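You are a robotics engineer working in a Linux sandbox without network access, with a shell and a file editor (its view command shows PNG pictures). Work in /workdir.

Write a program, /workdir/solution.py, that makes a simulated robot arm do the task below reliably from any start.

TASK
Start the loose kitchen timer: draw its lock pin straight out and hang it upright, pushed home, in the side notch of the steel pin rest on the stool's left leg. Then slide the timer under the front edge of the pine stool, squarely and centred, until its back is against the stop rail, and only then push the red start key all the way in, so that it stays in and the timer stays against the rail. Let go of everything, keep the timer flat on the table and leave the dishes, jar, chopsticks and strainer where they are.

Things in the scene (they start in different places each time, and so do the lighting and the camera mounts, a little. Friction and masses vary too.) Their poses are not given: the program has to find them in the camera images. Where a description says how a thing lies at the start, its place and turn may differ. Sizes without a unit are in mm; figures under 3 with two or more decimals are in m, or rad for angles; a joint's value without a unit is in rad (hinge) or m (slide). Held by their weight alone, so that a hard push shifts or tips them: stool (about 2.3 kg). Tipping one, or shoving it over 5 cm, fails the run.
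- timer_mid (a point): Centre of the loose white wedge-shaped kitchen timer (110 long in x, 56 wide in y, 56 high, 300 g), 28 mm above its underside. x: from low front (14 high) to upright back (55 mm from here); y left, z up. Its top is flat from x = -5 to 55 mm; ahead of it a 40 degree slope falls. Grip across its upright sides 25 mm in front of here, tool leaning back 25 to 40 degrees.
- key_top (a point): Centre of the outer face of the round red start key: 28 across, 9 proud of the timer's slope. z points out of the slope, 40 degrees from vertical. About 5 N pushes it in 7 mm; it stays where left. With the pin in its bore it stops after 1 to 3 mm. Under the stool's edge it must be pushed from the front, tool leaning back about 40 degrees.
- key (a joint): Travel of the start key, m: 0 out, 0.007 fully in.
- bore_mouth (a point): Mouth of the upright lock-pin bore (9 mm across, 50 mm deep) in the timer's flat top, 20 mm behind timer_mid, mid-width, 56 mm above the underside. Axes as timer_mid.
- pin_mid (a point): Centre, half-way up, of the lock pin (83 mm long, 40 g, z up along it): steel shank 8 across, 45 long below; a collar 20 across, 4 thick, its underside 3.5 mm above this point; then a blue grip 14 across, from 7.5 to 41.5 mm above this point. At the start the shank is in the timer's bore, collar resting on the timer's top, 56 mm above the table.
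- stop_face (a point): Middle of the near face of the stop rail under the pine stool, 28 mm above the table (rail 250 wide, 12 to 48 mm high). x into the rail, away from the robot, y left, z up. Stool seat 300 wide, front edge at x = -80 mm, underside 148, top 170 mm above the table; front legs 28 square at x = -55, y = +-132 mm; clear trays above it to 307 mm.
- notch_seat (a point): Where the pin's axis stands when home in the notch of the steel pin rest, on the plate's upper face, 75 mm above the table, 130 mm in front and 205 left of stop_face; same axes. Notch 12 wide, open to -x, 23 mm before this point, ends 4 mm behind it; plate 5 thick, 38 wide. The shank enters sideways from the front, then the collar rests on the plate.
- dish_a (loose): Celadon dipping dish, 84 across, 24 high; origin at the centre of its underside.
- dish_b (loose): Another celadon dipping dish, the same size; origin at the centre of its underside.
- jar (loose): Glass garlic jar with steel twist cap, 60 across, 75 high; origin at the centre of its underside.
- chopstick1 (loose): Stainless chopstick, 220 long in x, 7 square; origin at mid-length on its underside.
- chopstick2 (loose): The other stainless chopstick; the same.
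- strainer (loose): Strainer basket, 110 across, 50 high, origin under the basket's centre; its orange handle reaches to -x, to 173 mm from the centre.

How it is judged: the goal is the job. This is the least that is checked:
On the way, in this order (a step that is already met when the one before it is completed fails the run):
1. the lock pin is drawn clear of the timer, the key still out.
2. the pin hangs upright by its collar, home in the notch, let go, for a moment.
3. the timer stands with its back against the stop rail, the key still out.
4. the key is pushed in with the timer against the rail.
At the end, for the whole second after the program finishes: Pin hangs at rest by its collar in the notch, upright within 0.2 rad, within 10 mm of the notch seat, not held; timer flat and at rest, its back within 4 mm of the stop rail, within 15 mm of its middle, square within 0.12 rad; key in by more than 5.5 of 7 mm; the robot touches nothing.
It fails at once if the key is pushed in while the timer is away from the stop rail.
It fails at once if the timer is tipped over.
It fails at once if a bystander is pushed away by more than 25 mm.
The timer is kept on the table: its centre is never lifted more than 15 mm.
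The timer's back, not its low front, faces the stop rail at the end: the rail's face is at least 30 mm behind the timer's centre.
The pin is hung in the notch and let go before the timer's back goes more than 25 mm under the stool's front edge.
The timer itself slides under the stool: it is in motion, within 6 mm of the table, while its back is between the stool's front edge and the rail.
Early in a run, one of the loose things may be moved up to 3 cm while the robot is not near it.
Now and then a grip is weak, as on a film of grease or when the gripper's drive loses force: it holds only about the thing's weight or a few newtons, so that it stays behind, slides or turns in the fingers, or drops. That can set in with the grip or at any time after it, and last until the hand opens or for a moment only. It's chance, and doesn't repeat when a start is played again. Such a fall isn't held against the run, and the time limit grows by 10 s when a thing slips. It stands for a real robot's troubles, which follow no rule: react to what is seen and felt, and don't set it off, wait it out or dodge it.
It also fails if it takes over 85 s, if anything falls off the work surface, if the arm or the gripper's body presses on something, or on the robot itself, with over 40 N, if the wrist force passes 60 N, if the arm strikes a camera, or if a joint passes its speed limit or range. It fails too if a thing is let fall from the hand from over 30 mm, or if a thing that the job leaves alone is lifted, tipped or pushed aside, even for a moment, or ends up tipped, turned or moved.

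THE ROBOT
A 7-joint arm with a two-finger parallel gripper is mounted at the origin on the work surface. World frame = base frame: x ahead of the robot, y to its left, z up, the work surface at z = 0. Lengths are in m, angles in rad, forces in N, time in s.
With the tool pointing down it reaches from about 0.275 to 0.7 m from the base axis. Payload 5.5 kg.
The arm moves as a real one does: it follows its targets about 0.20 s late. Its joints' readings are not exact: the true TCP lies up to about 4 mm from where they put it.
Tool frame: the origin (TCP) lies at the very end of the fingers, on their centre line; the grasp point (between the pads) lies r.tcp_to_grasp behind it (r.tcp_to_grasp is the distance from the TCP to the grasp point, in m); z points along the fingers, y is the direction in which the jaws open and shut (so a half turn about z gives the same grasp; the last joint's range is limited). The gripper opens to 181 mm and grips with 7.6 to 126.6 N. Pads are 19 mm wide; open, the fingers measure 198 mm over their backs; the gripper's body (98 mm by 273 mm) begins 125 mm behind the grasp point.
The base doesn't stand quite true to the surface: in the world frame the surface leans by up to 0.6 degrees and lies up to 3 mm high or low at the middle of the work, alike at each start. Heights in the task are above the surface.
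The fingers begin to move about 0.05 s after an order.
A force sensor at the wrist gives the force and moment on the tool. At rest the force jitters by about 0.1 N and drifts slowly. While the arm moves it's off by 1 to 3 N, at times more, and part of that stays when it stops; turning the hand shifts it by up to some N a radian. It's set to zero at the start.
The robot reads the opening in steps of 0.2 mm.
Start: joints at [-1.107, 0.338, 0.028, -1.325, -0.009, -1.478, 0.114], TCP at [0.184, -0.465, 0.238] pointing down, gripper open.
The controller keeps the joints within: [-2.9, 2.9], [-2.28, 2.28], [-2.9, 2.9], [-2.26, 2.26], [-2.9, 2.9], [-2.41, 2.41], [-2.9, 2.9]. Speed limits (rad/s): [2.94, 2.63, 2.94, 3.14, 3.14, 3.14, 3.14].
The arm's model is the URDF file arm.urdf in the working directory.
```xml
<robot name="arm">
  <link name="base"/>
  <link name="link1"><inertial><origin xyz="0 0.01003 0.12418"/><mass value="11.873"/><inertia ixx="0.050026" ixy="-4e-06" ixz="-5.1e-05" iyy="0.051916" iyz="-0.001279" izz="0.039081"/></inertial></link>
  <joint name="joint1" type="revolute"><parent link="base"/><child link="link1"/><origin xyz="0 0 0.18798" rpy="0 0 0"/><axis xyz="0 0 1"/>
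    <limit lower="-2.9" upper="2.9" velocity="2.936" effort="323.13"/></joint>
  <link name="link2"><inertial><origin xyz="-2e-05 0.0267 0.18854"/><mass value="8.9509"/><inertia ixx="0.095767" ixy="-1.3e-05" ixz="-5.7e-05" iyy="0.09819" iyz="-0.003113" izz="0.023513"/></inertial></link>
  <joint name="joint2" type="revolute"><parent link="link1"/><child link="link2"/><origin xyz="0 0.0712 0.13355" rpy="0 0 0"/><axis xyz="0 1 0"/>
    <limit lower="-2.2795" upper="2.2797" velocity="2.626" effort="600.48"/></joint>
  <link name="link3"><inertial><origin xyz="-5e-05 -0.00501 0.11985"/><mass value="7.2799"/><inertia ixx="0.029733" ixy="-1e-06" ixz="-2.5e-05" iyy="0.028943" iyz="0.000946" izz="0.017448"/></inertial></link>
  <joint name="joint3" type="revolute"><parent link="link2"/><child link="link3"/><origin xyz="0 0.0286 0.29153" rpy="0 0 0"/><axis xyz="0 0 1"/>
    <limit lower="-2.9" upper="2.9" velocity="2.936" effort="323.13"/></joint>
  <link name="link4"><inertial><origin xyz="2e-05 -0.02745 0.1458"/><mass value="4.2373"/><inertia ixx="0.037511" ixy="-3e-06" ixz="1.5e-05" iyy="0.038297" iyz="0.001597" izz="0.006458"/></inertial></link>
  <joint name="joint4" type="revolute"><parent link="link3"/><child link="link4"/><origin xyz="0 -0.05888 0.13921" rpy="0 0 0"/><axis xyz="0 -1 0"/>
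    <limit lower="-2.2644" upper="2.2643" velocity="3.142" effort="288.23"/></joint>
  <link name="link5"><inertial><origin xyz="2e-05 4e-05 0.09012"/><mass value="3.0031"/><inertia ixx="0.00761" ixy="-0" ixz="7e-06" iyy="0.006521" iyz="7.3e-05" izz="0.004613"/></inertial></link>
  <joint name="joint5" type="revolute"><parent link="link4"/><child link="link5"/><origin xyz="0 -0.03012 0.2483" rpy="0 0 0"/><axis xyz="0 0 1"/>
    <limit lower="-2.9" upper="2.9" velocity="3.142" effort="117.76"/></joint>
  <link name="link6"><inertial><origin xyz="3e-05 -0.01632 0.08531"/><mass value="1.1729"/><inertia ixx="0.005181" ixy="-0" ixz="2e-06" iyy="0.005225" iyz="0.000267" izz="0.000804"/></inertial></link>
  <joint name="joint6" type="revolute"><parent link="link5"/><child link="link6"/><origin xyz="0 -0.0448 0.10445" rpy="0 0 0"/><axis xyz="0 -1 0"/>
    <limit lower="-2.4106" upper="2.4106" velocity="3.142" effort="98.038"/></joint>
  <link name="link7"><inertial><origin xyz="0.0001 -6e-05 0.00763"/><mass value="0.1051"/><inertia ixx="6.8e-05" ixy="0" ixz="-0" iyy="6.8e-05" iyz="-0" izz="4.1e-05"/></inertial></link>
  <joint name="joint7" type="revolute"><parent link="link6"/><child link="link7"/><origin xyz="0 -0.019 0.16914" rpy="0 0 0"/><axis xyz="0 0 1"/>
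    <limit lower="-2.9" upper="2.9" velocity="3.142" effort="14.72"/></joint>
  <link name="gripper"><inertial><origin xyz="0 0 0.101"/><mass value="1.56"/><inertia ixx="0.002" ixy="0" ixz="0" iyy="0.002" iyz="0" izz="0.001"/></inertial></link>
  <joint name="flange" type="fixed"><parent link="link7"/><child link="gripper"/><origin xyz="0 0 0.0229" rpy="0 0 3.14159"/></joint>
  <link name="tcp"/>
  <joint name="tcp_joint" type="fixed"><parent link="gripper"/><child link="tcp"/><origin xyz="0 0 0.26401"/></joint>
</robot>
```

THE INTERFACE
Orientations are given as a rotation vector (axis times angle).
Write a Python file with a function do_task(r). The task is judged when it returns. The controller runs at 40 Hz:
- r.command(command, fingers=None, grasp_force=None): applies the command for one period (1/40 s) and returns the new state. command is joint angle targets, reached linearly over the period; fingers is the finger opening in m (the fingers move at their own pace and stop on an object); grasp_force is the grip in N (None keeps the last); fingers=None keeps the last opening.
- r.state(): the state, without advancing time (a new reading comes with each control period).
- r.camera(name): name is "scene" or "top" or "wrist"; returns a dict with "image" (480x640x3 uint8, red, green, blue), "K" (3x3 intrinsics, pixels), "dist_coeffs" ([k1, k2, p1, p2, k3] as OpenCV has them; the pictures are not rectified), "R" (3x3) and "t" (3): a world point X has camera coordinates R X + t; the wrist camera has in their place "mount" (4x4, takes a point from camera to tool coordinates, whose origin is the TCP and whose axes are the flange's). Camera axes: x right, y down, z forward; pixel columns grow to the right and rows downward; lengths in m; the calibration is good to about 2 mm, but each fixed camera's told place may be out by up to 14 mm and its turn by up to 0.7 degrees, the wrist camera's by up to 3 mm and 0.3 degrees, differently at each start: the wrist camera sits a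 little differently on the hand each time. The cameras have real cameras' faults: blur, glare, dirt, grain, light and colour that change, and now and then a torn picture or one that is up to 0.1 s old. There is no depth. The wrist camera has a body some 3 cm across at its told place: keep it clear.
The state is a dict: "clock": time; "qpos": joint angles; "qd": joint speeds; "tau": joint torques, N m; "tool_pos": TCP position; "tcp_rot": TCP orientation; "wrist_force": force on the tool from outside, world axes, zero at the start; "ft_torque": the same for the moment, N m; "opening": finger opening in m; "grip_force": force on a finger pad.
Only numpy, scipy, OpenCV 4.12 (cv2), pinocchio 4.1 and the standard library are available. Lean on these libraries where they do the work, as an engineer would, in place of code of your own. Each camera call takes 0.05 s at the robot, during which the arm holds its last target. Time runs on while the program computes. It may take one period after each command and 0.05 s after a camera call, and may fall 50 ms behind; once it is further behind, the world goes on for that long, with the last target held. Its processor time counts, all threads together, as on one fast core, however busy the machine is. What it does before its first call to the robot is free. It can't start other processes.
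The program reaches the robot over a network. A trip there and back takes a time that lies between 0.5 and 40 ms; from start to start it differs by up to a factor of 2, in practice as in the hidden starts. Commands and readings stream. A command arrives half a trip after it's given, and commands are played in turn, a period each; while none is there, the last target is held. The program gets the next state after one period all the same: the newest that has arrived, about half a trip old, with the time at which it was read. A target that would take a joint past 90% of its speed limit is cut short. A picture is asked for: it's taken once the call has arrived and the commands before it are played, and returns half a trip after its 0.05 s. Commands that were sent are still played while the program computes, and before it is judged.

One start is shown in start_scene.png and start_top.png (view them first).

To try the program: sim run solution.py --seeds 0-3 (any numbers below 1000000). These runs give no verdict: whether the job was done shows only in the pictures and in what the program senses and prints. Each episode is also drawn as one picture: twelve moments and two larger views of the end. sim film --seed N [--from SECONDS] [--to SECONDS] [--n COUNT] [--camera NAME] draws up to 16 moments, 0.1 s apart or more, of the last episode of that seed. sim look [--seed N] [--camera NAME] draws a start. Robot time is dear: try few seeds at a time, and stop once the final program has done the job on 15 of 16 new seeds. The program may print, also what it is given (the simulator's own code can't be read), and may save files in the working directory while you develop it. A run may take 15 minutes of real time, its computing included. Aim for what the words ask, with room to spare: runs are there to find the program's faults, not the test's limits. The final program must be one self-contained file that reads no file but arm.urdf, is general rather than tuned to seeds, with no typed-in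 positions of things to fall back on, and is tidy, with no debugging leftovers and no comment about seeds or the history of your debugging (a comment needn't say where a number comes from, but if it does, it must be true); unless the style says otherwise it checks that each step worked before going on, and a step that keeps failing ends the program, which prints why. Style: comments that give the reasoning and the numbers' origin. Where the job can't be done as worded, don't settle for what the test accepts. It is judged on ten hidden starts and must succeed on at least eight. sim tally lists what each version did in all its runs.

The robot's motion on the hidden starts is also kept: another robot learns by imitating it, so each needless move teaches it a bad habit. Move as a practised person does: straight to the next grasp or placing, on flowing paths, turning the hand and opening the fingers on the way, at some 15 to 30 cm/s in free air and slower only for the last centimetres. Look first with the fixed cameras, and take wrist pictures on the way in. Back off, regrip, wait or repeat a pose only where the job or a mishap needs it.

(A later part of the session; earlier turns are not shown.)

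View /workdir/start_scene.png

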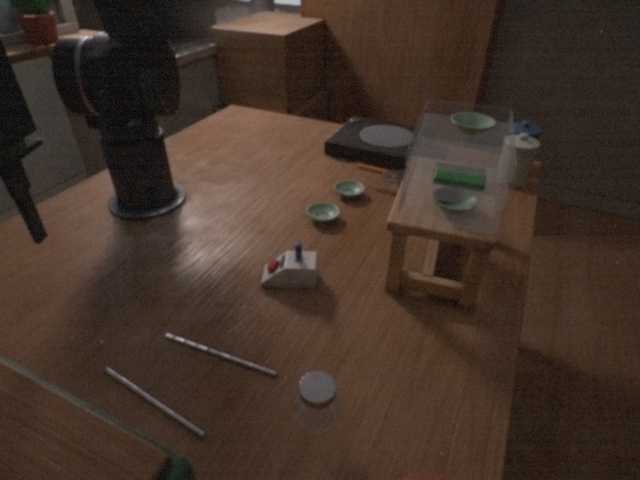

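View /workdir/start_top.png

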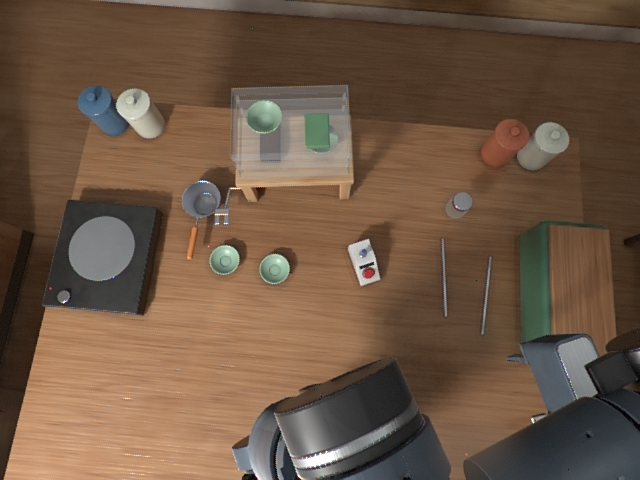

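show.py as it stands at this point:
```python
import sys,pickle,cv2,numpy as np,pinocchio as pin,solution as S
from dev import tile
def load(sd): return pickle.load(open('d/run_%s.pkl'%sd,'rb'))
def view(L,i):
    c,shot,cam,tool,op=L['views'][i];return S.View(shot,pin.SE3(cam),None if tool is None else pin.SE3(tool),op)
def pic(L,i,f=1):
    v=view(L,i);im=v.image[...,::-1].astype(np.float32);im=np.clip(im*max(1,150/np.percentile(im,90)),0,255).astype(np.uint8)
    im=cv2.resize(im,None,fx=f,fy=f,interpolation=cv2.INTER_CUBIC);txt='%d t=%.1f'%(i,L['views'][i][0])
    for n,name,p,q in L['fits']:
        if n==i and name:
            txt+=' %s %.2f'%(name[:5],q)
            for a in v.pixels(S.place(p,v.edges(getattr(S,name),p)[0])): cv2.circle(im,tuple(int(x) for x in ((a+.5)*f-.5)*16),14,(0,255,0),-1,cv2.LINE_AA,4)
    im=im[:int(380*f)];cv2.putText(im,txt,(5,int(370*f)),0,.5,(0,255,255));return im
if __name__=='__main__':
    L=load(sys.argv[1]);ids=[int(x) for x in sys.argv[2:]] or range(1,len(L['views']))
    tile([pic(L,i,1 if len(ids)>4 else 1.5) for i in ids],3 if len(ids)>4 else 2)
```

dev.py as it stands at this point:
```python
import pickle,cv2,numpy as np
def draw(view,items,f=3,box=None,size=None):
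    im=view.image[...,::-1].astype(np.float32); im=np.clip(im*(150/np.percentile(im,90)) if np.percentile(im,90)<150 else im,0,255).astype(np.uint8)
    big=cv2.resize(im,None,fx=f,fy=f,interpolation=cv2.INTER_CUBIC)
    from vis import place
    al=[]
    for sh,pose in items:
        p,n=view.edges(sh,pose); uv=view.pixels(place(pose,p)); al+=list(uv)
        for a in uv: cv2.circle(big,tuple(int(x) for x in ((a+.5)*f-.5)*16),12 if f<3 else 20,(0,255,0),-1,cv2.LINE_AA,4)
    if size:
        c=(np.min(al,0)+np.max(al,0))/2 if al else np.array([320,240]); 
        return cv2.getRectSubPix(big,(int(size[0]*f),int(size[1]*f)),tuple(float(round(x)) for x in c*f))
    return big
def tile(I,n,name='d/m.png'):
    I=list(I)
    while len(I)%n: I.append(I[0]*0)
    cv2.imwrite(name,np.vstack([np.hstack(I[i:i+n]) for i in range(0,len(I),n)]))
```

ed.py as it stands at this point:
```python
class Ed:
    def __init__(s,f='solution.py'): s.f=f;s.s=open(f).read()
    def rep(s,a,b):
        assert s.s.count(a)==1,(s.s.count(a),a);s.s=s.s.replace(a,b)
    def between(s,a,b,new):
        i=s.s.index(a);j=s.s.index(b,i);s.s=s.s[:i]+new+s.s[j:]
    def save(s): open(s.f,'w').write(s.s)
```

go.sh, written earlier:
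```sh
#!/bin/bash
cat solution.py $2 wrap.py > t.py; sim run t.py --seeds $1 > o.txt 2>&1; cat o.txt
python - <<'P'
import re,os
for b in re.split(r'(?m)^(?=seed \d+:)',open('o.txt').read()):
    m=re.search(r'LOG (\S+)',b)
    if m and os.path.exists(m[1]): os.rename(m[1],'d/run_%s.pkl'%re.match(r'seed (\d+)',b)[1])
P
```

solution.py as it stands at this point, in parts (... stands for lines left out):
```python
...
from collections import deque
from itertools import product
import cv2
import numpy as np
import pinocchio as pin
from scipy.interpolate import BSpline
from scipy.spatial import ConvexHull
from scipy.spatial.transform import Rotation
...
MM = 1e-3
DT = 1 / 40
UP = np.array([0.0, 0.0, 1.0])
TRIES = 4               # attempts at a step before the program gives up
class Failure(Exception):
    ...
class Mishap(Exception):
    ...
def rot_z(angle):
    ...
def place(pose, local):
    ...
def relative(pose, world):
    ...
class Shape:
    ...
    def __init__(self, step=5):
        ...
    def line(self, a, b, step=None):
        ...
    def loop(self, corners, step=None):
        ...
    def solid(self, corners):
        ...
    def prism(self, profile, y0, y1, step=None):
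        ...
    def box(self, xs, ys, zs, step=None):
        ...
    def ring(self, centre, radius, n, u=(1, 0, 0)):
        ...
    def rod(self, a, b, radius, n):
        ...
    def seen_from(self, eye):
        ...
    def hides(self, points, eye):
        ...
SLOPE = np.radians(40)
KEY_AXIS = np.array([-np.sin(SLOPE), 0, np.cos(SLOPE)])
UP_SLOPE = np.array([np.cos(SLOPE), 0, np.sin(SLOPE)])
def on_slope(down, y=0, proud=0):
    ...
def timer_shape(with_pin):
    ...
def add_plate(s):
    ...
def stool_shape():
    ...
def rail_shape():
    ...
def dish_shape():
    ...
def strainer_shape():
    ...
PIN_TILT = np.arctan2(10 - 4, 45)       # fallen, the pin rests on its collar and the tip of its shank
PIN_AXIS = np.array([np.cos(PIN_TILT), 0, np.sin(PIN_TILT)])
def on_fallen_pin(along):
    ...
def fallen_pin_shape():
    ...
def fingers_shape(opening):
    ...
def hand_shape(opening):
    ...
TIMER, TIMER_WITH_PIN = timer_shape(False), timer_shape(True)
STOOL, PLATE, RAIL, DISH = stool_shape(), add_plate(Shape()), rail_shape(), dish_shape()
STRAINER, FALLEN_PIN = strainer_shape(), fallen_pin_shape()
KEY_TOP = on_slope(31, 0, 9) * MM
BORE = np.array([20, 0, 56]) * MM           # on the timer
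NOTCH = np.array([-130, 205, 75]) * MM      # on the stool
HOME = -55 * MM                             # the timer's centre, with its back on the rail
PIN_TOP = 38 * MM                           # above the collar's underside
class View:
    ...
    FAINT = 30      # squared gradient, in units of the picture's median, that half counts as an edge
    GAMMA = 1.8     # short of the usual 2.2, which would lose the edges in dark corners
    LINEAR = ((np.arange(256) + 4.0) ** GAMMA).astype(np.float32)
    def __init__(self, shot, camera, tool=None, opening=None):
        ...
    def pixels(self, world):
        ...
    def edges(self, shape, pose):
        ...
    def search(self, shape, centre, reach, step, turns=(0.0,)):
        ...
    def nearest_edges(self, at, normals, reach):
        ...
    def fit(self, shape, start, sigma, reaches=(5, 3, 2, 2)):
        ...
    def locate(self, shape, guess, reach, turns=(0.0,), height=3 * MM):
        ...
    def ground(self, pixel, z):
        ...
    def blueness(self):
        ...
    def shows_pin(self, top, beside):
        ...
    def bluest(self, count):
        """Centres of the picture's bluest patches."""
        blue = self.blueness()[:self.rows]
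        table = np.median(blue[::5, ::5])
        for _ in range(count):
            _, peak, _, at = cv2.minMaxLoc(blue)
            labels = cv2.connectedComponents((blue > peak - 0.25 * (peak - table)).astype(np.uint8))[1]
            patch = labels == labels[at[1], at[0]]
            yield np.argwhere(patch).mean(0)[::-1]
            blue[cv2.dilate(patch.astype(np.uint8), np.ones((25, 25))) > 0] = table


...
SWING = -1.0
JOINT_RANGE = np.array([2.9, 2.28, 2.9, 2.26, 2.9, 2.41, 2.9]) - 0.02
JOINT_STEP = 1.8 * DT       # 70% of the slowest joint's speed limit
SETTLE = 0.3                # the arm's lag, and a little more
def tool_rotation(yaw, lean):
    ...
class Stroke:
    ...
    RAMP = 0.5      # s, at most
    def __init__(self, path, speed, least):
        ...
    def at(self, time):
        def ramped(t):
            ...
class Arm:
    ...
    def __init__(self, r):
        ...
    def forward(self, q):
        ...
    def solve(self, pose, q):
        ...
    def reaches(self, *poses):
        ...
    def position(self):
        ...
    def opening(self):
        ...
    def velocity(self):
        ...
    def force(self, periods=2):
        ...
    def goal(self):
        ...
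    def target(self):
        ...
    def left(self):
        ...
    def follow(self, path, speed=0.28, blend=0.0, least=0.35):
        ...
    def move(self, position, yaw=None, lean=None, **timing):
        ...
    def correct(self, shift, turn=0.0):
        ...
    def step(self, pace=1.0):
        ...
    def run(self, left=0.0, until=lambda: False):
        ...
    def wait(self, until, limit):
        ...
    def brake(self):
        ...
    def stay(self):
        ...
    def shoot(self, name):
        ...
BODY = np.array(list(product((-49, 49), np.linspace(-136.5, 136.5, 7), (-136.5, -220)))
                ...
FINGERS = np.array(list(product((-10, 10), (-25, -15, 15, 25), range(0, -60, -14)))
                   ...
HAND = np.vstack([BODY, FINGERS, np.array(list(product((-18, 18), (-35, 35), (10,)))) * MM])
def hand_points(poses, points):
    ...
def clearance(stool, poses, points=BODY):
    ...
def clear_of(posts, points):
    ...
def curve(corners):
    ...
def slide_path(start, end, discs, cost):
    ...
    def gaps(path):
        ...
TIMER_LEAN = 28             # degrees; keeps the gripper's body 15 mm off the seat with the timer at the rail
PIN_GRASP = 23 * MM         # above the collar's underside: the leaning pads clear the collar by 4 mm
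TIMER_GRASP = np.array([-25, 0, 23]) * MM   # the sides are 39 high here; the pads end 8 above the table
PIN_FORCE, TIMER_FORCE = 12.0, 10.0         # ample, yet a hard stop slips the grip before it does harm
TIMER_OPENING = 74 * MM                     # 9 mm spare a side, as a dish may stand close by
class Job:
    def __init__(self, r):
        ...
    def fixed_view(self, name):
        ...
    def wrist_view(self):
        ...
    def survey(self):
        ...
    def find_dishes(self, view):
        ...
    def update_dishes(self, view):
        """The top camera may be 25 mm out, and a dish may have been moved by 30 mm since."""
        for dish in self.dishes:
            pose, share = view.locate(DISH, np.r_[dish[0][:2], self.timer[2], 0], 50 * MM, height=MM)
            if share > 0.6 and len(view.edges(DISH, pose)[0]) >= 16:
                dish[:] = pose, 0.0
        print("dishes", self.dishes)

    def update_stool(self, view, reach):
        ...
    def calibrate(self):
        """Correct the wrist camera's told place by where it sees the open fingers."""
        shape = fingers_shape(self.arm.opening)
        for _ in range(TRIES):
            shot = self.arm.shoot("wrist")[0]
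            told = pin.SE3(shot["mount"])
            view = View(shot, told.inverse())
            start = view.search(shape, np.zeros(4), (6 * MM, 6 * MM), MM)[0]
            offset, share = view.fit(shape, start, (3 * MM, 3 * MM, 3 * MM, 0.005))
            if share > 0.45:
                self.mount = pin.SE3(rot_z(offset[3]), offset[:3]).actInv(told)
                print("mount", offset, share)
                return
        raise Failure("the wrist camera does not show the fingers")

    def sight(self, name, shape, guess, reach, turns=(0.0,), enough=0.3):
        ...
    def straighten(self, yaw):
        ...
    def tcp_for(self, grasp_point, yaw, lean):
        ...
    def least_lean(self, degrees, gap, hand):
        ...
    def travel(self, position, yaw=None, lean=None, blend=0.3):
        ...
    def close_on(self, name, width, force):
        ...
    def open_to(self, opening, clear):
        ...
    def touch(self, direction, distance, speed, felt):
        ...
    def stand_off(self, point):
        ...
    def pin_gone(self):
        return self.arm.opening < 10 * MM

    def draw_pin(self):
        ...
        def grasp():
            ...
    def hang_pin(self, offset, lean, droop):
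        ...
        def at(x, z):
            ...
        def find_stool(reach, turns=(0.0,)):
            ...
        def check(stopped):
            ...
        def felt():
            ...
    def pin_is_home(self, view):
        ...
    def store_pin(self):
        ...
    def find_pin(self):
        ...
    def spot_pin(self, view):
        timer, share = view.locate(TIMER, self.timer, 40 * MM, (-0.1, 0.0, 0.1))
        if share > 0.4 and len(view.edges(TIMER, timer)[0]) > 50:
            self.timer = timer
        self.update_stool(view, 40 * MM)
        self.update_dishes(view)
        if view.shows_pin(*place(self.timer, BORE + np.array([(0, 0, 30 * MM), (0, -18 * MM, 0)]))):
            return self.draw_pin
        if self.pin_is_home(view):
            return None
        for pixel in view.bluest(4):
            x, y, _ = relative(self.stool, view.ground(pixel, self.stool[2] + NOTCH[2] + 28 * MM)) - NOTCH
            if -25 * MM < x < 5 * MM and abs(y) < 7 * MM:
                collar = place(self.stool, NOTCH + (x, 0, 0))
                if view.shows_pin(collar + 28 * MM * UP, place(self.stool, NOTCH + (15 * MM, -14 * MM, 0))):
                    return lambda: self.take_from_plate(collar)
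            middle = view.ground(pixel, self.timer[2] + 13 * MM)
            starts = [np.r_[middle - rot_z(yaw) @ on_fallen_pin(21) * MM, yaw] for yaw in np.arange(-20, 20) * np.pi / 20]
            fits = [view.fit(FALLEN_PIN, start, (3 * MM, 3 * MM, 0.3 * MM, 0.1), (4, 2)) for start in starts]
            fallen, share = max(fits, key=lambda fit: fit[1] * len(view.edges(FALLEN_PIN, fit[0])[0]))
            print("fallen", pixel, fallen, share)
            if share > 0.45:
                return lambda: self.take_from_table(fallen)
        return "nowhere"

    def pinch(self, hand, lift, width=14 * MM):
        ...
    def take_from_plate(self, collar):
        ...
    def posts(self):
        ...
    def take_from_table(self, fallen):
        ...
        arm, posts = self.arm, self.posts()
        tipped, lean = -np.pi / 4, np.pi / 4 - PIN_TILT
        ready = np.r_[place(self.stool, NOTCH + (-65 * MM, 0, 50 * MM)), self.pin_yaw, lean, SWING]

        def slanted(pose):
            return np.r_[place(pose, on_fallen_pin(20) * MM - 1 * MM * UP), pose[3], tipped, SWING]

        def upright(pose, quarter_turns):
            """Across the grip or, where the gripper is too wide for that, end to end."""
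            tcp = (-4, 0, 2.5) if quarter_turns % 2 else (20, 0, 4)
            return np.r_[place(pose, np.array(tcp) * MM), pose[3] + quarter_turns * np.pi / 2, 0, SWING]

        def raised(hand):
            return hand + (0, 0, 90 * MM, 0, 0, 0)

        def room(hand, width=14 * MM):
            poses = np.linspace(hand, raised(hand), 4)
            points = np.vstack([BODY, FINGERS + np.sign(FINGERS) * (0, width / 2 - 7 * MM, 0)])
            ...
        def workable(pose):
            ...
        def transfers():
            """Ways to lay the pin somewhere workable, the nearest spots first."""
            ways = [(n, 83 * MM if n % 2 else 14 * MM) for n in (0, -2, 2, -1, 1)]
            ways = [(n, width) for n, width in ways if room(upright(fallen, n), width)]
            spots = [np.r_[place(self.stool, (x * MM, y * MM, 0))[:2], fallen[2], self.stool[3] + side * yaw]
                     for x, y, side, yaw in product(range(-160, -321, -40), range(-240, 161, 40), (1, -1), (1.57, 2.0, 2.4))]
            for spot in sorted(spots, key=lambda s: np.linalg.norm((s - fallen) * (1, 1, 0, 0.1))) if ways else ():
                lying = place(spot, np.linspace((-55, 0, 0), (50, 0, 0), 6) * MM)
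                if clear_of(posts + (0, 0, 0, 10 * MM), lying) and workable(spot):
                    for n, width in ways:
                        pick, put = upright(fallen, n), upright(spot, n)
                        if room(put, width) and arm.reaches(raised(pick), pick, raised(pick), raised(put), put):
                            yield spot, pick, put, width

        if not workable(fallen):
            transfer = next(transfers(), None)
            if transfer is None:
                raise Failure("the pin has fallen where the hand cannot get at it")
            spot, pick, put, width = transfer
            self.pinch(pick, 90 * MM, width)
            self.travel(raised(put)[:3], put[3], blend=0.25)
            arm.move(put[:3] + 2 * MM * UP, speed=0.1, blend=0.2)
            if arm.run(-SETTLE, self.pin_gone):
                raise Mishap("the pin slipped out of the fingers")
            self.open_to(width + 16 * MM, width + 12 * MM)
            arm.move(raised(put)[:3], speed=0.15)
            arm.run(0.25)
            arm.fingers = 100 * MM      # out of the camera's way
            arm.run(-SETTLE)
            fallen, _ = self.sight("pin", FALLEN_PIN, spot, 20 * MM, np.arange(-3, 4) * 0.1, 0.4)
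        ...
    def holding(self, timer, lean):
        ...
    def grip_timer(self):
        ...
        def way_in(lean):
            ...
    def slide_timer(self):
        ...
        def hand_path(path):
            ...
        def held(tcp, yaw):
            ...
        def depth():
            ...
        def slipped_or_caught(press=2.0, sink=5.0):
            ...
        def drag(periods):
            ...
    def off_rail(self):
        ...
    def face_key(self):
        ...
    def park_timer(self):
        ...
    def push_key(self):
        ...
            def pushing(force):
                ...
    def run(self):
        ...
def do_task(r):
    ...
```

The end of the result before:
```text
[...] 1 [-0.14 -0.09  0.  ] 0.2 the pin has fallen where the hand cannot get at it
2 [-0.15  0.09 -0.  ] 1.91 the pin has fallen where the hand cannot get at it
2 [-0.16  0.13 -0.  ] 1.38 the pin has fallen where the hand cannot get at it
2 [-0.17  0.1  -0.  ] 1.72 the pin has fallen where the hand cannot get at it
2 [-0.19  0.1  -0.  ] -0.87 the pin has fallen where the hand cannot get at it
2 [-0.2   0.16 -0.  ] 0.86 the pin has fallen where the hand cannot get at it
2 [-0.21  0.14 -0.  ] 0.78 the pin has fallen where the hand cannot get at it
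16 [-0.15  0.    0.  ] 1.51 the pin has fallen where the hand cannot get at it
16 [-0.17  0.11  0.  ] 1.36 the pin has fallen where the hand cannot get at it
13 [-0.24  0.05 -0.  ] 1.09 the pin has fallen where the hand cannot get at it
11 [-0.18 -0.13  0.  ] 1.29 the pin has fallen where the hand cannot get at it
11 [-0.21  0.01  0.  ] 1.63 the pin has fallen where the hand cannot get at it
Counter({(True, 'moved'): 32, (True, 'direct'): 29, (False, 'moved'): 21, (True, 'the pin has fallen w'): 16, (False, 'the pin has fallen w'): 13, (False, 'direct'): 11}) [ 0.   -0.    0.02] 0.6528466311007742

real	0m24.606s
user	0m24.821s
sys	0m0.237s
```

```bash
cd /workdir; python - <<'E'
s=open('f_drop.py').read();open('f_drop.py','w').write(s[:s.index('_r0')])
E
./go.sh 100,101,105,107 f_drop.py | cut -c1-160 | grep -v -E 'mount|survey|dishes|path|LOG|printed|travel'
```

```text
seed 100: ran (32.92 s, 0.44 s of it while the program computed)
  peaks (forces smoothed over 0.04 s; joint_speed as a share of its limit): {'wrist_N': 20.59, 'joint_speed': 0.54}
    2.33 timer [ 552.5 -137.3    2.3  457.5] [ 2.4 15.8  2.3  4. ] 0.75 [207. 181. -32.]
    stool [-0.817 -0.111  0.012 -4.504] 0.21 68
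    3.28 timer [ 552.6 -137.3    3.2  448. ] [ 0.1 -0.   0.8 -9.5] 0.66 [   9.   -1. -117.]
    4.46 closed 0.013687999999999999 11.998195052146912 [0.032 0.248 0.185]
    Looking for the pin: the pin slipped out of the fingers.
    stool [11.772 17.187  0.003 -6.211] 0.73 83
    fallen [271.497 223.264] [0.551 0.143 0.003 1.702] 0.5635934758185751
    12.63 closed 0.013451999999999999 19.6557354927063 [ 0.334  0.612 -0.145]
    15.68 stool [ 762.1   30.6    3.1 -136.5] [ 0.9  1.2 -0.   1.5] 0.5 [26. 41. 11.]
    16.82 stool [ 763.2   32.2    4.6 -135. ] [1.2 1.7 1.5 1.5] 0.43 [ 72.  -7. -25.]
    19.04 home [ 1.287 -0.002  0.746] [-2.736  0.1    0.212]
    22.97 timer [ 549.9 -137.2    3.2  447.9] [-2.7  0.1  0.  -0.1] 0.73 [ -6.  -7. -90.]
    24.44 closed 0.055931999999999996 9.957042482856195 [-0.882  0.779  2.429]
    in hand [ 1.301  0.059  0.336 10.864] 0.475708337117556
    27.55 rail True [-57.531   0.077  -1.424] [-5.253  1.415  3.52 ]
    28.63 timer [ 705.9   40.4    4.3 -129.1] [-0.3  0.3  1.1  5.8] 0.4 [-16.  -5.  28.]
    gap 0.3 0.5 0.008 0.76
    30.53 key True 6.862315068311814 7.884214779590041 [-9.186  3.001  8.621]
    31.54 timer [ 706.1   40.5    4.4 -136.4] [ 0.1  0.   0.2 -7.3] 0.51 [-26. -14.   5.]
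    gap 0.4 0.6 0.0 0.72
    Done: the pin hangs in its notch, the timer is against the rail and the key is in.
seed 101: ran (30.26 s, 0.47 s of it while the program computed)
  peaks (forces smoothed over 0.04 s; joint_speed as a share of its limit): {'wrist_N': 27.36, 'joint_speed': 0.49}
    2.54 timer [ 549.1  -51.     0.9 -124.6] [-1.6 -1.1  0.9 13.1] 0.65 [187. 202. -27.]
    stool [ 0.717 -0.345  0.044  1.727] 0.33 100
    3.54 timer [ 548.8  -51.8    1.7 -142.6] [ -0.4  -0.8   0.8 -17.9] 0.69 [   9.  -11. -116.]
    4.72 closed 0.013687999999999999 11.999950557947159 [-0.289 -0.294  0.132]
    6.82 stool [701.2 -24.6   2.4  35.9] [-24.    1.7   0.7  -1. ] 0.48 [-101.  263.  -22.]
    Looking for the pin: the pin slipped out of the fingers.
    stool [-0.554 -0.122 -0.199 -3.221] 0.65 82
    fallen [269.388 235.181] [0.477 0.183 0.002 1.912] 0.5813177076275027
    12.63 closed 0.013451999999999999 23.601977303624153 [-0.38  -1.163  0.199]
    15.71 stool [700.3 -25.2   2.2  30.7] [-0.4 -0.4 -0.  -2. ] 0.44 [ 50. -15.   4.]
    16.03 stool [699.9 -24.6   3.2  28.4] [-0.3  0.6  1.1 -2.3] 0.4 [56. -2.  2.]
    18.51 home [ 4.372 -0.567  0.134] [-2.502 -0.52   0.44 ]
    21.64 timer [ 548.2  -51.2    3.4 -147.5] [-2.2  1.6  1.2  5.2] 0.77 [ -8.  -3. -97.]
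    23.07 closed 0.055931999999999996 14.262903230264783 [-0.058 -0.8    1.048]
    in hand [ 0.269  0.435  0.337 -1.51 ] 0.6192516644330768
    25.02 rail True [-56.056   0.277   0.185] [-7.392  0.005 -0.365]
    26.08 timer [643.8 -25.2   3.   30.3] [ 0.2  0.7 -0.4  1.9] 0.47 [-11.  -5.  24.]
    gap -1.7 0.9 0.001 0.8
    27.88 key True 6.599549632603582 7.522551860257034 [-6.547 -1.151 10.735]
    28.89 timer [643.3 -25.3   2.7  28.8] [-0.4 -0.1 -0.3 -1.4] 0.59 [-29.  -5.  -5.]
    gap -1.7 0.8 0.001 0.78
    Done: the pin hangs in its notch, the timer is against the rail and the key is in.
seed 105: ran (9.81 s, 0.53 s of it while the program computed)
  peaks (forces smoothed over 0.04 s; joint_speed as a share of its limit): {'wrist_N': 3.16, 'joint_speed': 0.37}
    2.20 timer [ 497.4 -174.6    1.5  -94.6] [-16.8 -19.7   1.5  34.2] 0.68 [204. 186. -32.]
    stool [11.51  28.306 -0.031  0.288] 0.54 22
    3.17 timer [ 497.2 -175.1    1.9  -94.6] [-0.2 -0.4  0.4  0. ] 0.67 [   9.   -9. -118.]
    4.35 closed 0.013687999999999999 16.172485649585724 [-0.656 -0.757  0.57 ]
    Looking for the pin: the pin slipped out of the fingers.
    stool [ 7.243 20.988 -0.008 -8.061] 0.91 42
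    fallen [267.056 189.109] [0.515 0.105 0.002 1.553] 0.4196802719806118
    fallen [308.566 276.07 ] [ 0.447  0.114  0.002 -1.607] 0.10774157360671335
    fallen [629.78 267.45] [ 0.47  -0.174  0.002  2.384] 0.5593360530368222
    Stopped: the pin has fallen where the hand cannot get at it
seed 107: ran (9.25 s, 0.37 s of it while the program computed)
  peaks (forces smoothed over 0.04 s; joint_speed as a share of its limit): {'wrist_N': 1.91, 'joint_speed': 0.37}
    1.91 timer [ 492.6 -249.5    2.1  369. ] [ 0.4 11.9  2.   3.9] 0.72 [238. 140. -36.]
    stool [-0.793  3.67   0.075 -0.983] 0.51 15
    2.86 timer [ 490.6 -251.3    2.7  354.4] [ -2.   -1.9   0.6 -14.6] 0.65 [  13.    3. -115.]
    4.03 closed 0.013687999999999999 11.99981689453125 [0.416 0.579 0.37 ]
    Looking for the pin: the pin slipped out of the fingers.
    stool [-13.129 -25.26   -0.007  -7.834] 0.73 62
    fallen [276.337 187.806] [0.487 0.023 0.003 1.605] 0.5282608853768214
    Stopped: the pin has fallen where the hand cannot get at it
seed 100 drawn, picture: /workdir/pics/film_56_100.png
seed 101 drawn, picture: /workdir/pics/film_56_101.png
seed 105 drawn, picture: /workdir/pics/film_56_105.png
seed 107 drawn, picture: /workdir/pics/film_56_107.png
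4 run
```

```bash
cd /workdir; python - <<'E'
import show
from dev import tile
I=[]
for s in (105,107):
    L=show.load(s);n=len(L['views'])-1;F=[f for f in L['fits'] if f[1]=='FALLEN_PIN'];L['fits']=[f for f in L['fits'] if f[1]!='FALLEN_PIN']+[max(F[i:i+40],key=lambda f:f[3]) for i in range(0,len(F),40)];I+=[show.pic(L,n,1.5)]
L=show.load(101);I+=[show.pic(L,i,1.5) for i in (7,8)]
tile(I,2)
E
```

View /workdir/d/m.png

View /workdir/pics/film_56_101.png

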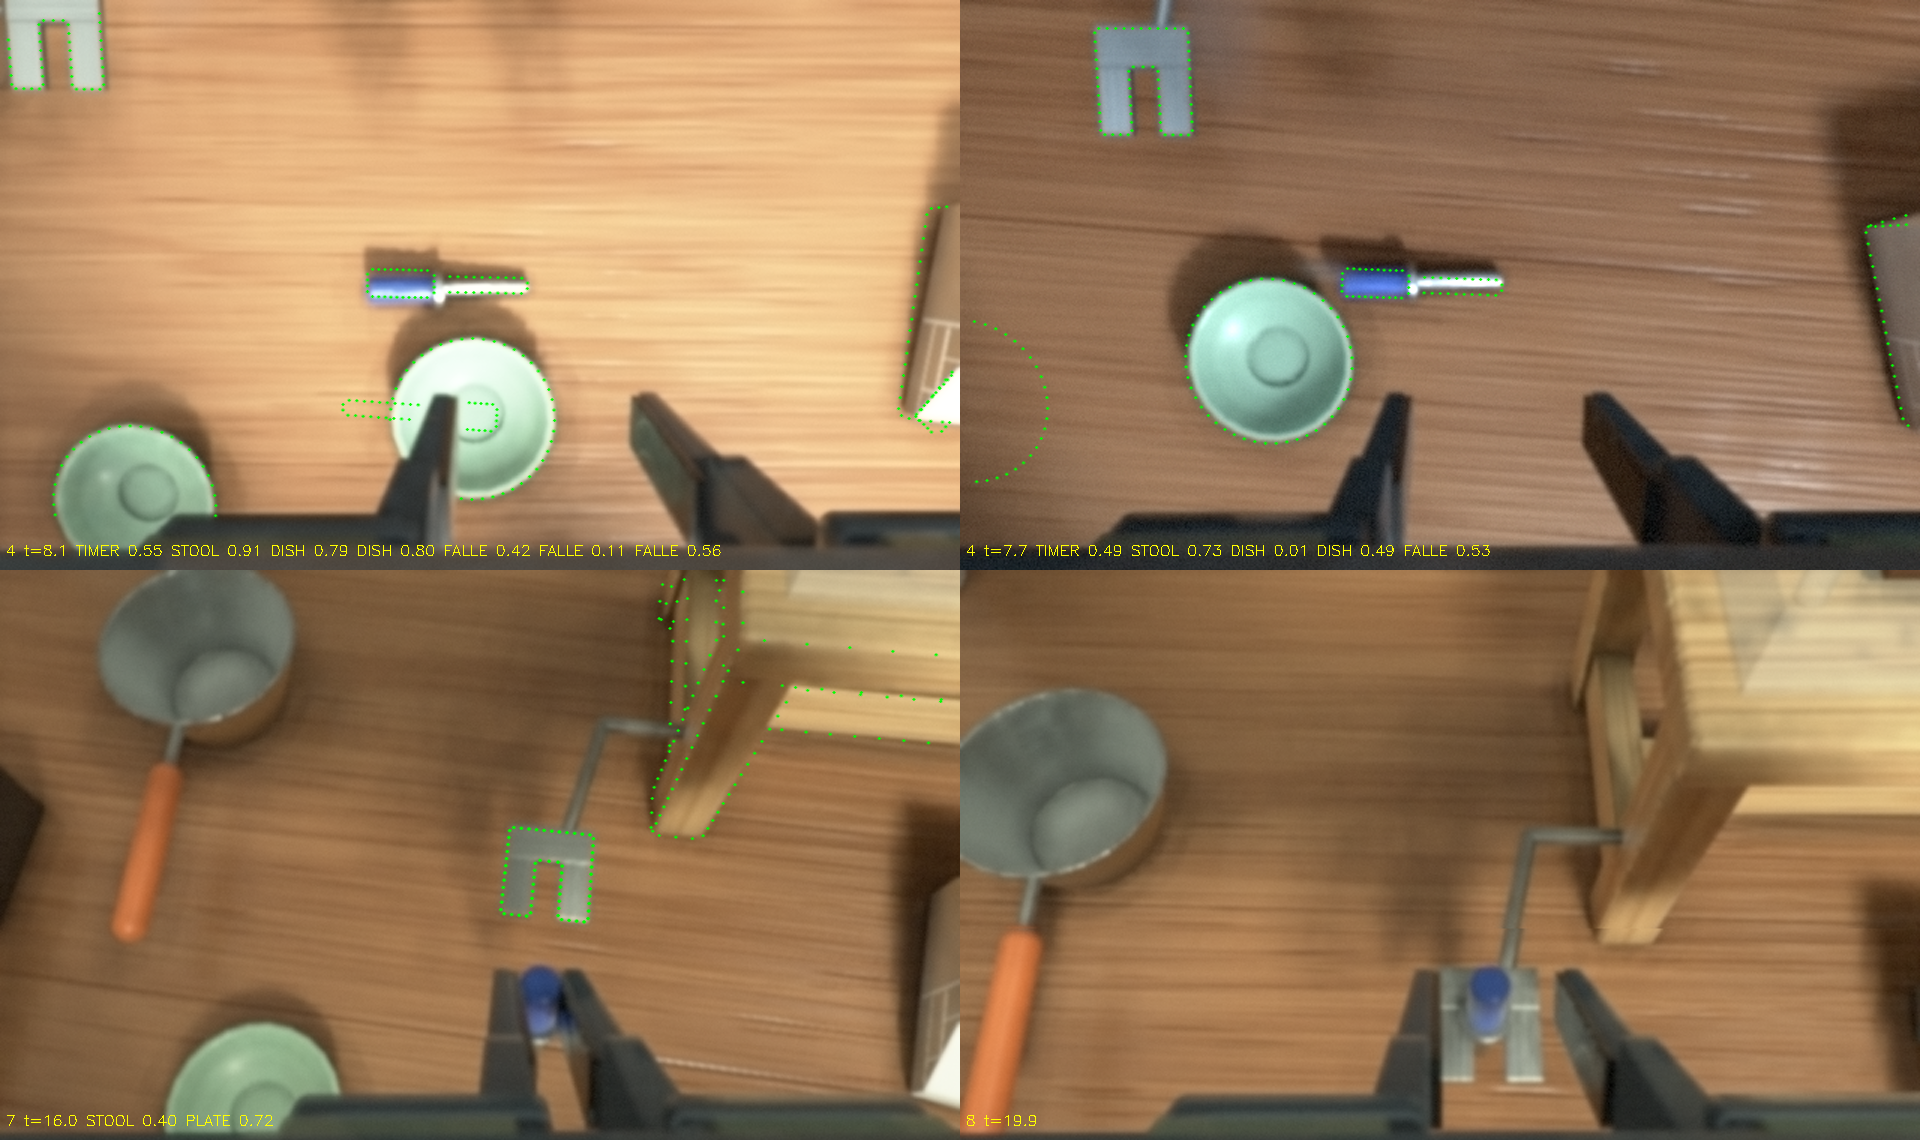

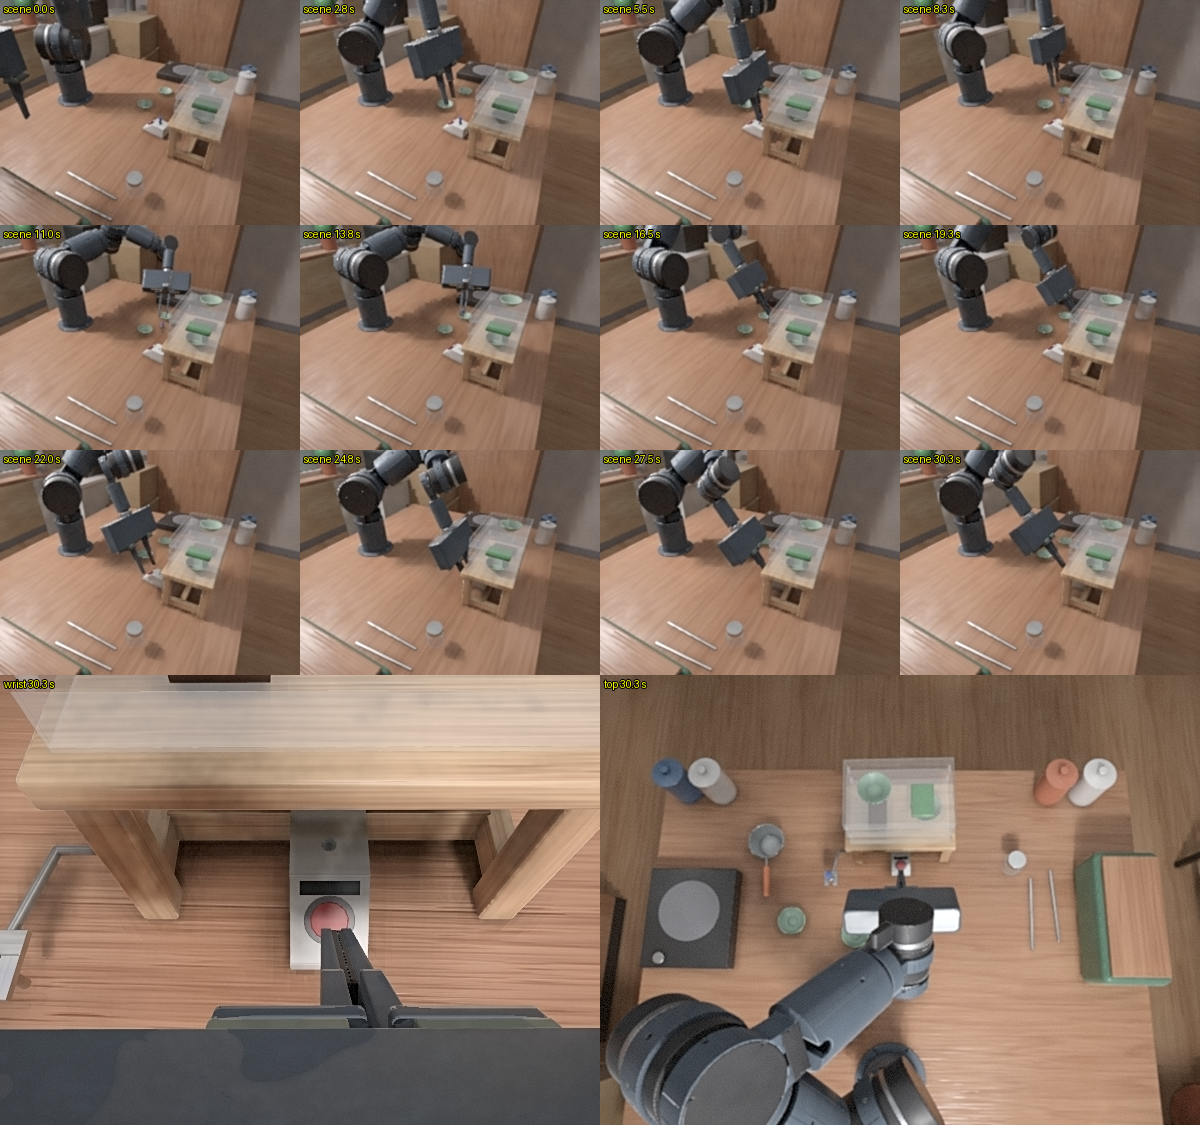

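```bash
cd /workdir; python - <<'E'
from ed import Ed
e=Ed()
e.rep("if share > 0.6 and len(view.edges(DISH","if share > 0.4 and len(view.edges(DISH")
e.rep('''            if share > 0.45:
                return lambda''','''            if share > 0.3 and len(view.edges(FALLEN_PIN, fallen)[0]) > 35:
                return lambda''')
e.rep('''"""Centres of the picture's bluest patches."""''','''"""Centres of the picture's bluest patches, as long as they are bluer than bare steel."""''')
e.rep('''            labels = cv2''','''            if peak < table + 0.5:
                return
            labels = cv2''')
e.rep("np.arange(-3, 4) * 0.1, 0.4)","np.arange(-3, 4) * 0.1)")
e.rep("return self.arm.opening < 10 * MM","return self.arm.opening < 5 * MM")
e.between("        def upright(pose, quarter_turns)","        def raised(",'''        def upright(pose, tcp, quarter_turns):
            return np.r_[place(pose, np.array(tcp) * MM), pose[3] + quarter_turns * np.pi / 2, 0, SWING]

''')
e.between("            ways = [(n, 83","            spots = [",'''            # Across the grip; end to end, where the gripper is too wide for that; across the shank.
            ways = ([((20, 0, 4), n, 14 * MM) for n in (0, -2, 2)] + [((-4, 0, 2.5), n, 83 * MM) for n in (-1, 1)]
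                    + [((-15, 0, 2.5), n, 8 * MM) for n in (0, -2, 2)])
            ways = [(tcp, n, width) for tcp, n, width in ways if room(upright(fallen, tcp, n), width)]
''')
e.rep('''for n, width in ways:
                        pick, put = upright(fallen, n), upright(spot, n)''','''for tcp, n, width in ways:
                        pick, put = upright(fallen, tcp, n), upright(spot, tcp, n)''')
e.save()
E
cat > f_bore.py <<'E'

_F={}
def FAULT(s,f,g):
    # pin stays in the bore once; pin lost in the notch once; timer stays behind once
    if 'a' not in _F and .012<s['opening']<.016 and s['grip_force']>5: _F['a']=s['clock']
    if 'a' in _F and _F['a']+.5<s['clock']<_F['a']+1.5 and f==0: return .016,g
    if 'J' in _F and 'b' not in _F and f==0 and s['opening']<.016:
        p=relative(_F['J'].stool,s['tool_pos'])-NOTCH
        if abs(p[1])<.01 and p[0]>-.012: _F['b']=s['clock']
    if 'b' in _F and s['clock']<_F['b']+.2 and f==0: return .017,g
    if 'c' not in _F and .054<s['opening']<.058 and s['grip_force']>5: _F['c']=s['clock']
    if 'c' in _F and 'd' not in _F and s['clock']>_F['c']+.9:
        if f==0: return .0575,g
        _F['d']=1
    return f,g
_r0=Job.run
def _run(s): _F['J']=s;_r0(s)
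Job.run=_run
E
F='mount|survey|dishes|path|LOG|printed|travel'
./go.sh 105,107,111 f_drop.py | cut -c1-160 | grep -v -E $F;./go.sh 104,110 f_bore.py | cut -c1-160 | grep -v -E $F
```

```text
seed 105: ran (40.7 s, 0.44 s of it while the program computed)
  peaks (forces smoothed over 0.04 s; joint_speed as a share of its limit): {'wrist_N': 21.07, 'joint_speed': 0.51}
    2.17 timer [ 497.3 -174.6    1.6  -93.8] [-16.8 -19.6   1.6  35. ] 0.68 [204. 186. -32.]
    stool [ 6.894 24.459 -0.032 -1.836] 0.64 25
    3.19 timer [ 497.2 -175.1    2.2  -94.8] [-0.1 -0.5  0.5 -1. ] 0.65 [   8.   -9. -118.]
    4.37 closed 0.013687999999999999 16.169765889644623 [-0.631 -0.796  0.618]
    Looking for the pin: the pin slipped out of the fingers.
    stool [ 7.411 20.967 -0.008 -7.53 ] 0.9 45
    fallen [285.926 186.893] [0.515 0.098 0.002 1.555] 0.4347703487746932
    12.37 closed 0.013451999999999999 24.018347561359406 [-0.38  -0.607 -0.061]
    16.92 pin [ 502.3  111.5    2.5 1606.2] [ 0.1 -1.4  0.1 27.6] 0.58 [ 0. -3.  3.]
    20.17 closed 0.013451999999999999 23.906843655277044 [-0.098 -0.467  0.003]
    23.03 stool [753.6  56.4   2.5   3.3] [10.8 21.4  0.3 -5.3] 0.61 [25. 56. 14.]
    24.20 stool [754.7  59.1   3.9   8.5] [1.2 2.7 1.4 5.3] 0.48 [ 70.  -0. -25.]
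    26.52 home [ 2.287 -0.004  0.332] [-2.049  0.533  0.947]
    30.56 timer [ 495.7 -173.9    3.7 -105.7] [ -1.5   1.2   1.6 -11. ] 0.73 [ -9.  -5. -94.]
    32.01 closed 0.055931999999999996 10.692816269584 [-1.696  0.474  2.176]
    in hand [0.054 0.79  0.298 1.782] 0.5817372637785696
    35.38 rail True [-58.722  -0.032  -0.138] [-8.094  1.032  4.209]
    36.45 timer [696.6  59.2   3.2  15.2] [ 0.7  0.5 -0.5  6.6] 0.47 [-21.  -6.  35.]
    gap -0.5 0.4 0.007 0.79
    38.30 key True 6.540544294236341 7.616394051131771 [-6.632 -0.427 10.375]
    39.32 timer [696.8  59.1   3.3   8.6] [ 0.2 -0.   0.  -6.6] 0.57 [-26. -12.   1.]
    gap -0.5 0.4 0.0 0.81
    Done: the pin hangs in its notch, the timer is against the rail and the key is in.
seed 107: ran (9.22 s, 0.31 s of it while the program computed)
  peaks (forces smoothed over 0.04 s; joint_speed as a share of its limit): {'wrist_N': 1.91, 'joint_speed': 0.37}
    1.85 timer [ 492.6 -249.4    1.7  370.2] [ 0.3 12.   1.6  5.1] 0.67 [238. 140. -36.]
    stool [-0.46   4.111  0.075  0.072] 0.46 14
    2.80 timer [ 490.6 -251.4    2.5  356.1] [ -1.9  -2.    0.9 -14.1] 0.68 [  13.    3. -115.]
    3.98 closed 0.013687999999999999 11.999282240867615 [0.415 0.626 0.323]
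    Looking for the pin: the pin slipped out of the fingers.
    stool [-12.833 -25.158  -0.008  -7.254] 0.74 62
    fallen [286.638 187.15 ] [0.487 0.021 0.003 1.601] 0.5036426613477182
    Stopped: the pin has fallen where the hand cannot get at it
seed 111: ran (10.24 s, 1.11 s of it while the program computed)
  peaks (forces smoothed over 0.04 s; joint_speed as a share of its limit): {'wrist_N': 2.87, 'joint_speed': 0.34}
    2.12 timer [ 574.9 -236.7    2.3  452.4] [-1.1 15.8  2.3  4.6] 0.62 [245. 125. -31.]
    stool [-3.886  1.466  0.009 -8.209] 0.27 73
    3.12 timer [ 573.2 -238.4    3.2  446.5] [-1.7 -1.7  0.8 -5.9] 0.62 [  13.    1. -114.]
    4.30 closed 0.013687999999999999 11.994867324829102 [-0.241  0.315  0.581]
    Looking for the pin: the pin slipped out of the fingers.
    stool [-27.428   7.075  -0.007  -0.814] 0.48 160
    fallen [290.771 220.945] [0.529 0.028 0.003 1.833] 0.7359346784094679
    Stopped: the pin has fallen where the hand cannot get at it
seed 105 drawn, picture: /workdir/pics/film_59_105.png
seed 107 drawn, picture: /workdir/pics/film_59_107.png
seed 111 drawn, picture: /workdir/pics/film_59_111.png
3 run
seed 104: ran (39.08 s, 0.33 s of it while the program computed)
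  peaks (forces smoothed over 0.04 s; joint_speed as a share of its limit): {'wrist_N': 20.88, 'joint_speed': 0.41}
    2.15 timer [ 480.  -124.7    1.  -267.5] [10.5 -8.5  1.   9.6] 0.67 [141. 225. -62.]
    stool [-35.989 -35.905   0.023  -0.138] 0.0 17
    3.12 timer [ 479.  -126.9    1.7 -277.4] [-1.  -2.2  0.7 -9.9] 0.67 [   6.  -12. -120.]
    4.29 closed 0.013687999999999999 16.176442801952362 [-0.294 -0.077  0.925]
    Looking for the pin: the pin slipped out of the fingers.
    stool [-40.   -40.     0.99   0.  ] 0.0 0
    8.81 timer [ 476.3 -128.1    2.4 -314.2] [ 0.4  1.3 -0.3  4.4] 0.53 [ 9. -7. -3.]
    9.98 closed 0.013687999999999999 16.223778426647186 [0.012 0.122 0.065]
    12.56 stool [ 738.5   -9.     3.  -105.7] [-20.1 -15.7   0.6 -24.3] 0.57 [ 35. 262. -10.]
    13.68 stool [ 738.   -10.7    3.4 -104.5] [-0.1 -1.8  0.4  1.2] 0.43 [ 69.  -4. -25.]
    15.28 home [-5.63  -0.109  3.894] [-0.421 -0.03   5.267]
    The pin touched the rest before it was home; going in again, higher.
    16.32 stool [ 737.7  -11.     3.4 -107. ] [-0.3 -0.2  0.  -2.5] 0.44 [-71.   6.  32.]
    18.77 home [ 3.807 -0.319  0.185] [-3.025  0.083  0.559]
    22.22 timer [ 476.2 -127.1    3.2 -305.6] [-0.   1.   0.8  8.6] 0.73 [ -4.  -5. -89.]
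    23.69 closed 0.056167999999999996 10.121188218472525 [-0.195  0.277  1.732]
    in hand [-4.467  0.535  0.282  6.421] 0.5235639220129436
    27.18 rail False [-51.214   0.138  -0.25 ] [-0.348  0.388 -0.143]
    Gripping the timer again: the timer did not reach the rail.
    29.28 timer [ 598.     5.5    3.4 -119.8] [-48.9   6.6   0.2 -12.8] 0.69 [-36. -14. -17.]
    stool [ 3.872 -3.112 -0.072 -2.875] 0.43 192
    30.18 timer [ 598.2    6.5    3.2 -119.7] [ 0.2  1.  -0.2  0. ] 0.74 [ -17.   -4. -112.]
    31.68 closed 0.056167999999999996 10.080615194456186 [0.582 0.455 0.69 ]
    in hand [-0.732  0.61   0.314  5.326] 0.5351592178491602
    33.62 rail True [-55.931   0.092  -0.154] [-5.939  1.151 -1.996]
    34.72 timer [ 686.2   -7.5    3.3 -107.3] [0.4 0.3 0.1 2.6] 0.43 [-19.  -5.  28.]
    gap -1.0 0.7 0.0 0.77
    36.67 key True 7.025879215464099 6.895117378591539 [-8.171  1.994  8.653]
    37.68 timer [ 685.8   -7.6    3.3 -112.1] [-0.4 -0.1  0.1 -4.8] 0.47 [-27. -11.  -1.]
    gap -0.2 0.6 -0.005 0.78
    Done: the pin hangs in its notch, the timer is against the rail and the key is in.
seed 110: ran (37.46 s, 0.32 s of it while the program computed)
  peaks (forces smoothed over 0.04 s; joint_speed as a share of its limit): {'wrist_N': 22.57, 'joint_speed': 0.44}
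    2.47 timer [497.9 -19.5   1.5 403.9] [24.3 -0.4  1.5 15.6] 0.69 [143. 233. -33.]
    stool [-34.484 -32.801   0.072 -10.984] 0.11 26
    3.43 timer [496.2 -22.2   2.  389.9] [ -1.7  -2.7   0.5 -14. ] 0.64 [  13.    3. -110.]
    4.61 closed 0.013687999999999999 16.151813864707947 [-0.276  0.422  0.64 ]
    Looking for the pin: the pin slipped out of the fingers.
    stool [ 14.172 -24.253   0.238  -9.138] 0.91 16
    9.17 timer [493.7 -24.4   3.  379.2] [-0.   0.1  0.7 -2.6] 0.56 [11. -5. -3.]
    10.34 closed 0.013687999999999999 16.14749014377594 [-0.032  0.515  0.499]
    12.48 stool [772.6   5.1   2.6   2.5] [ 13.9 -23.5  -0.4 -12.8] 0.6 [ 26. 269. -14.]
    13.60 stool [773.9   5.5   2.8   8.4] [1.3 0.3 0.2 5.8] 0.46 [ 69.   3. -27.]
    15.18 home [-6.183  0.181  3.683] [-0.821 -0.281  2.391]
    The pin touched the rest before it was home; going in again, higher.
    16.22 stool [773.3   4.2   3.1  -1.4] [-0.4 -1.2  0.3 -9.7] 0.45 [-72.  -1.  33.]
    18.62 home [ 3.194 -0.285  0.36 ] [-2.273  0.56   0.824]
    21.93 timer [491.4 -23.4   1.3 383.1] [-2.3  1.  -1.7  3.9] 0.69 [-12.  -9. -89.]
    23.43 closed 0.055931999999999996 10.501648255158216 [-0.774  1.097  2.617]
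    in hand [-41.354  -0.765   0.016  46.186] 0.417416900222751
    Gripping the timer again: the timer slid in the fingers.
    27.54 timer [590.3   4.7   1.6  55.3] [43.4  1.7  0.3 -1.5] 0.75 [-22.  -2.   1.]
    stool [-0.205 -0.168 -1.511  1.249] 0.63 45
    28.54 timer [589.6   6.1   2.7  53.8] [-0.7  1.3  1.1 -1.5] 0.67 [ 32.  -4. -93.]
    29.99 closed 0.056167999999999996 10.12782136676833 [-0.455  1.333  2.899]
    in hand [-0.038  0.141  0.23  -6.227] 0.49134770778708725
    32.08 rail True [-57.085   0.633  -0.426] [-5.663  0.529 -3.454]
    33.17 timer [716.8   5.4   2.9  -0.8] [0.5 0.5 0.1 0.6] 0.5 [-16.  -6.  28.]
    gap -0.6 1.4 -0.005 0.67
    35.05 key True 6.596799886026805 7.102837739480799 [-7.071  2.189  6.474]
    36.08 timer [716.8   5.1   2.7  -0.9] [-0.  -0.3 -0.1 -0.1] 0.55 [-22.  -7.  -2.]
    gap -0.5 1.1 -0.005 0.63
    Done: the pin hangs in its notch, the timer is against the rail and the key is in.
seed 104 drawn, picture: /workdir/pics/film_61_104.png
seed 110 drawn, picture: /workdir/pics/film_61_110.png
2 run
```

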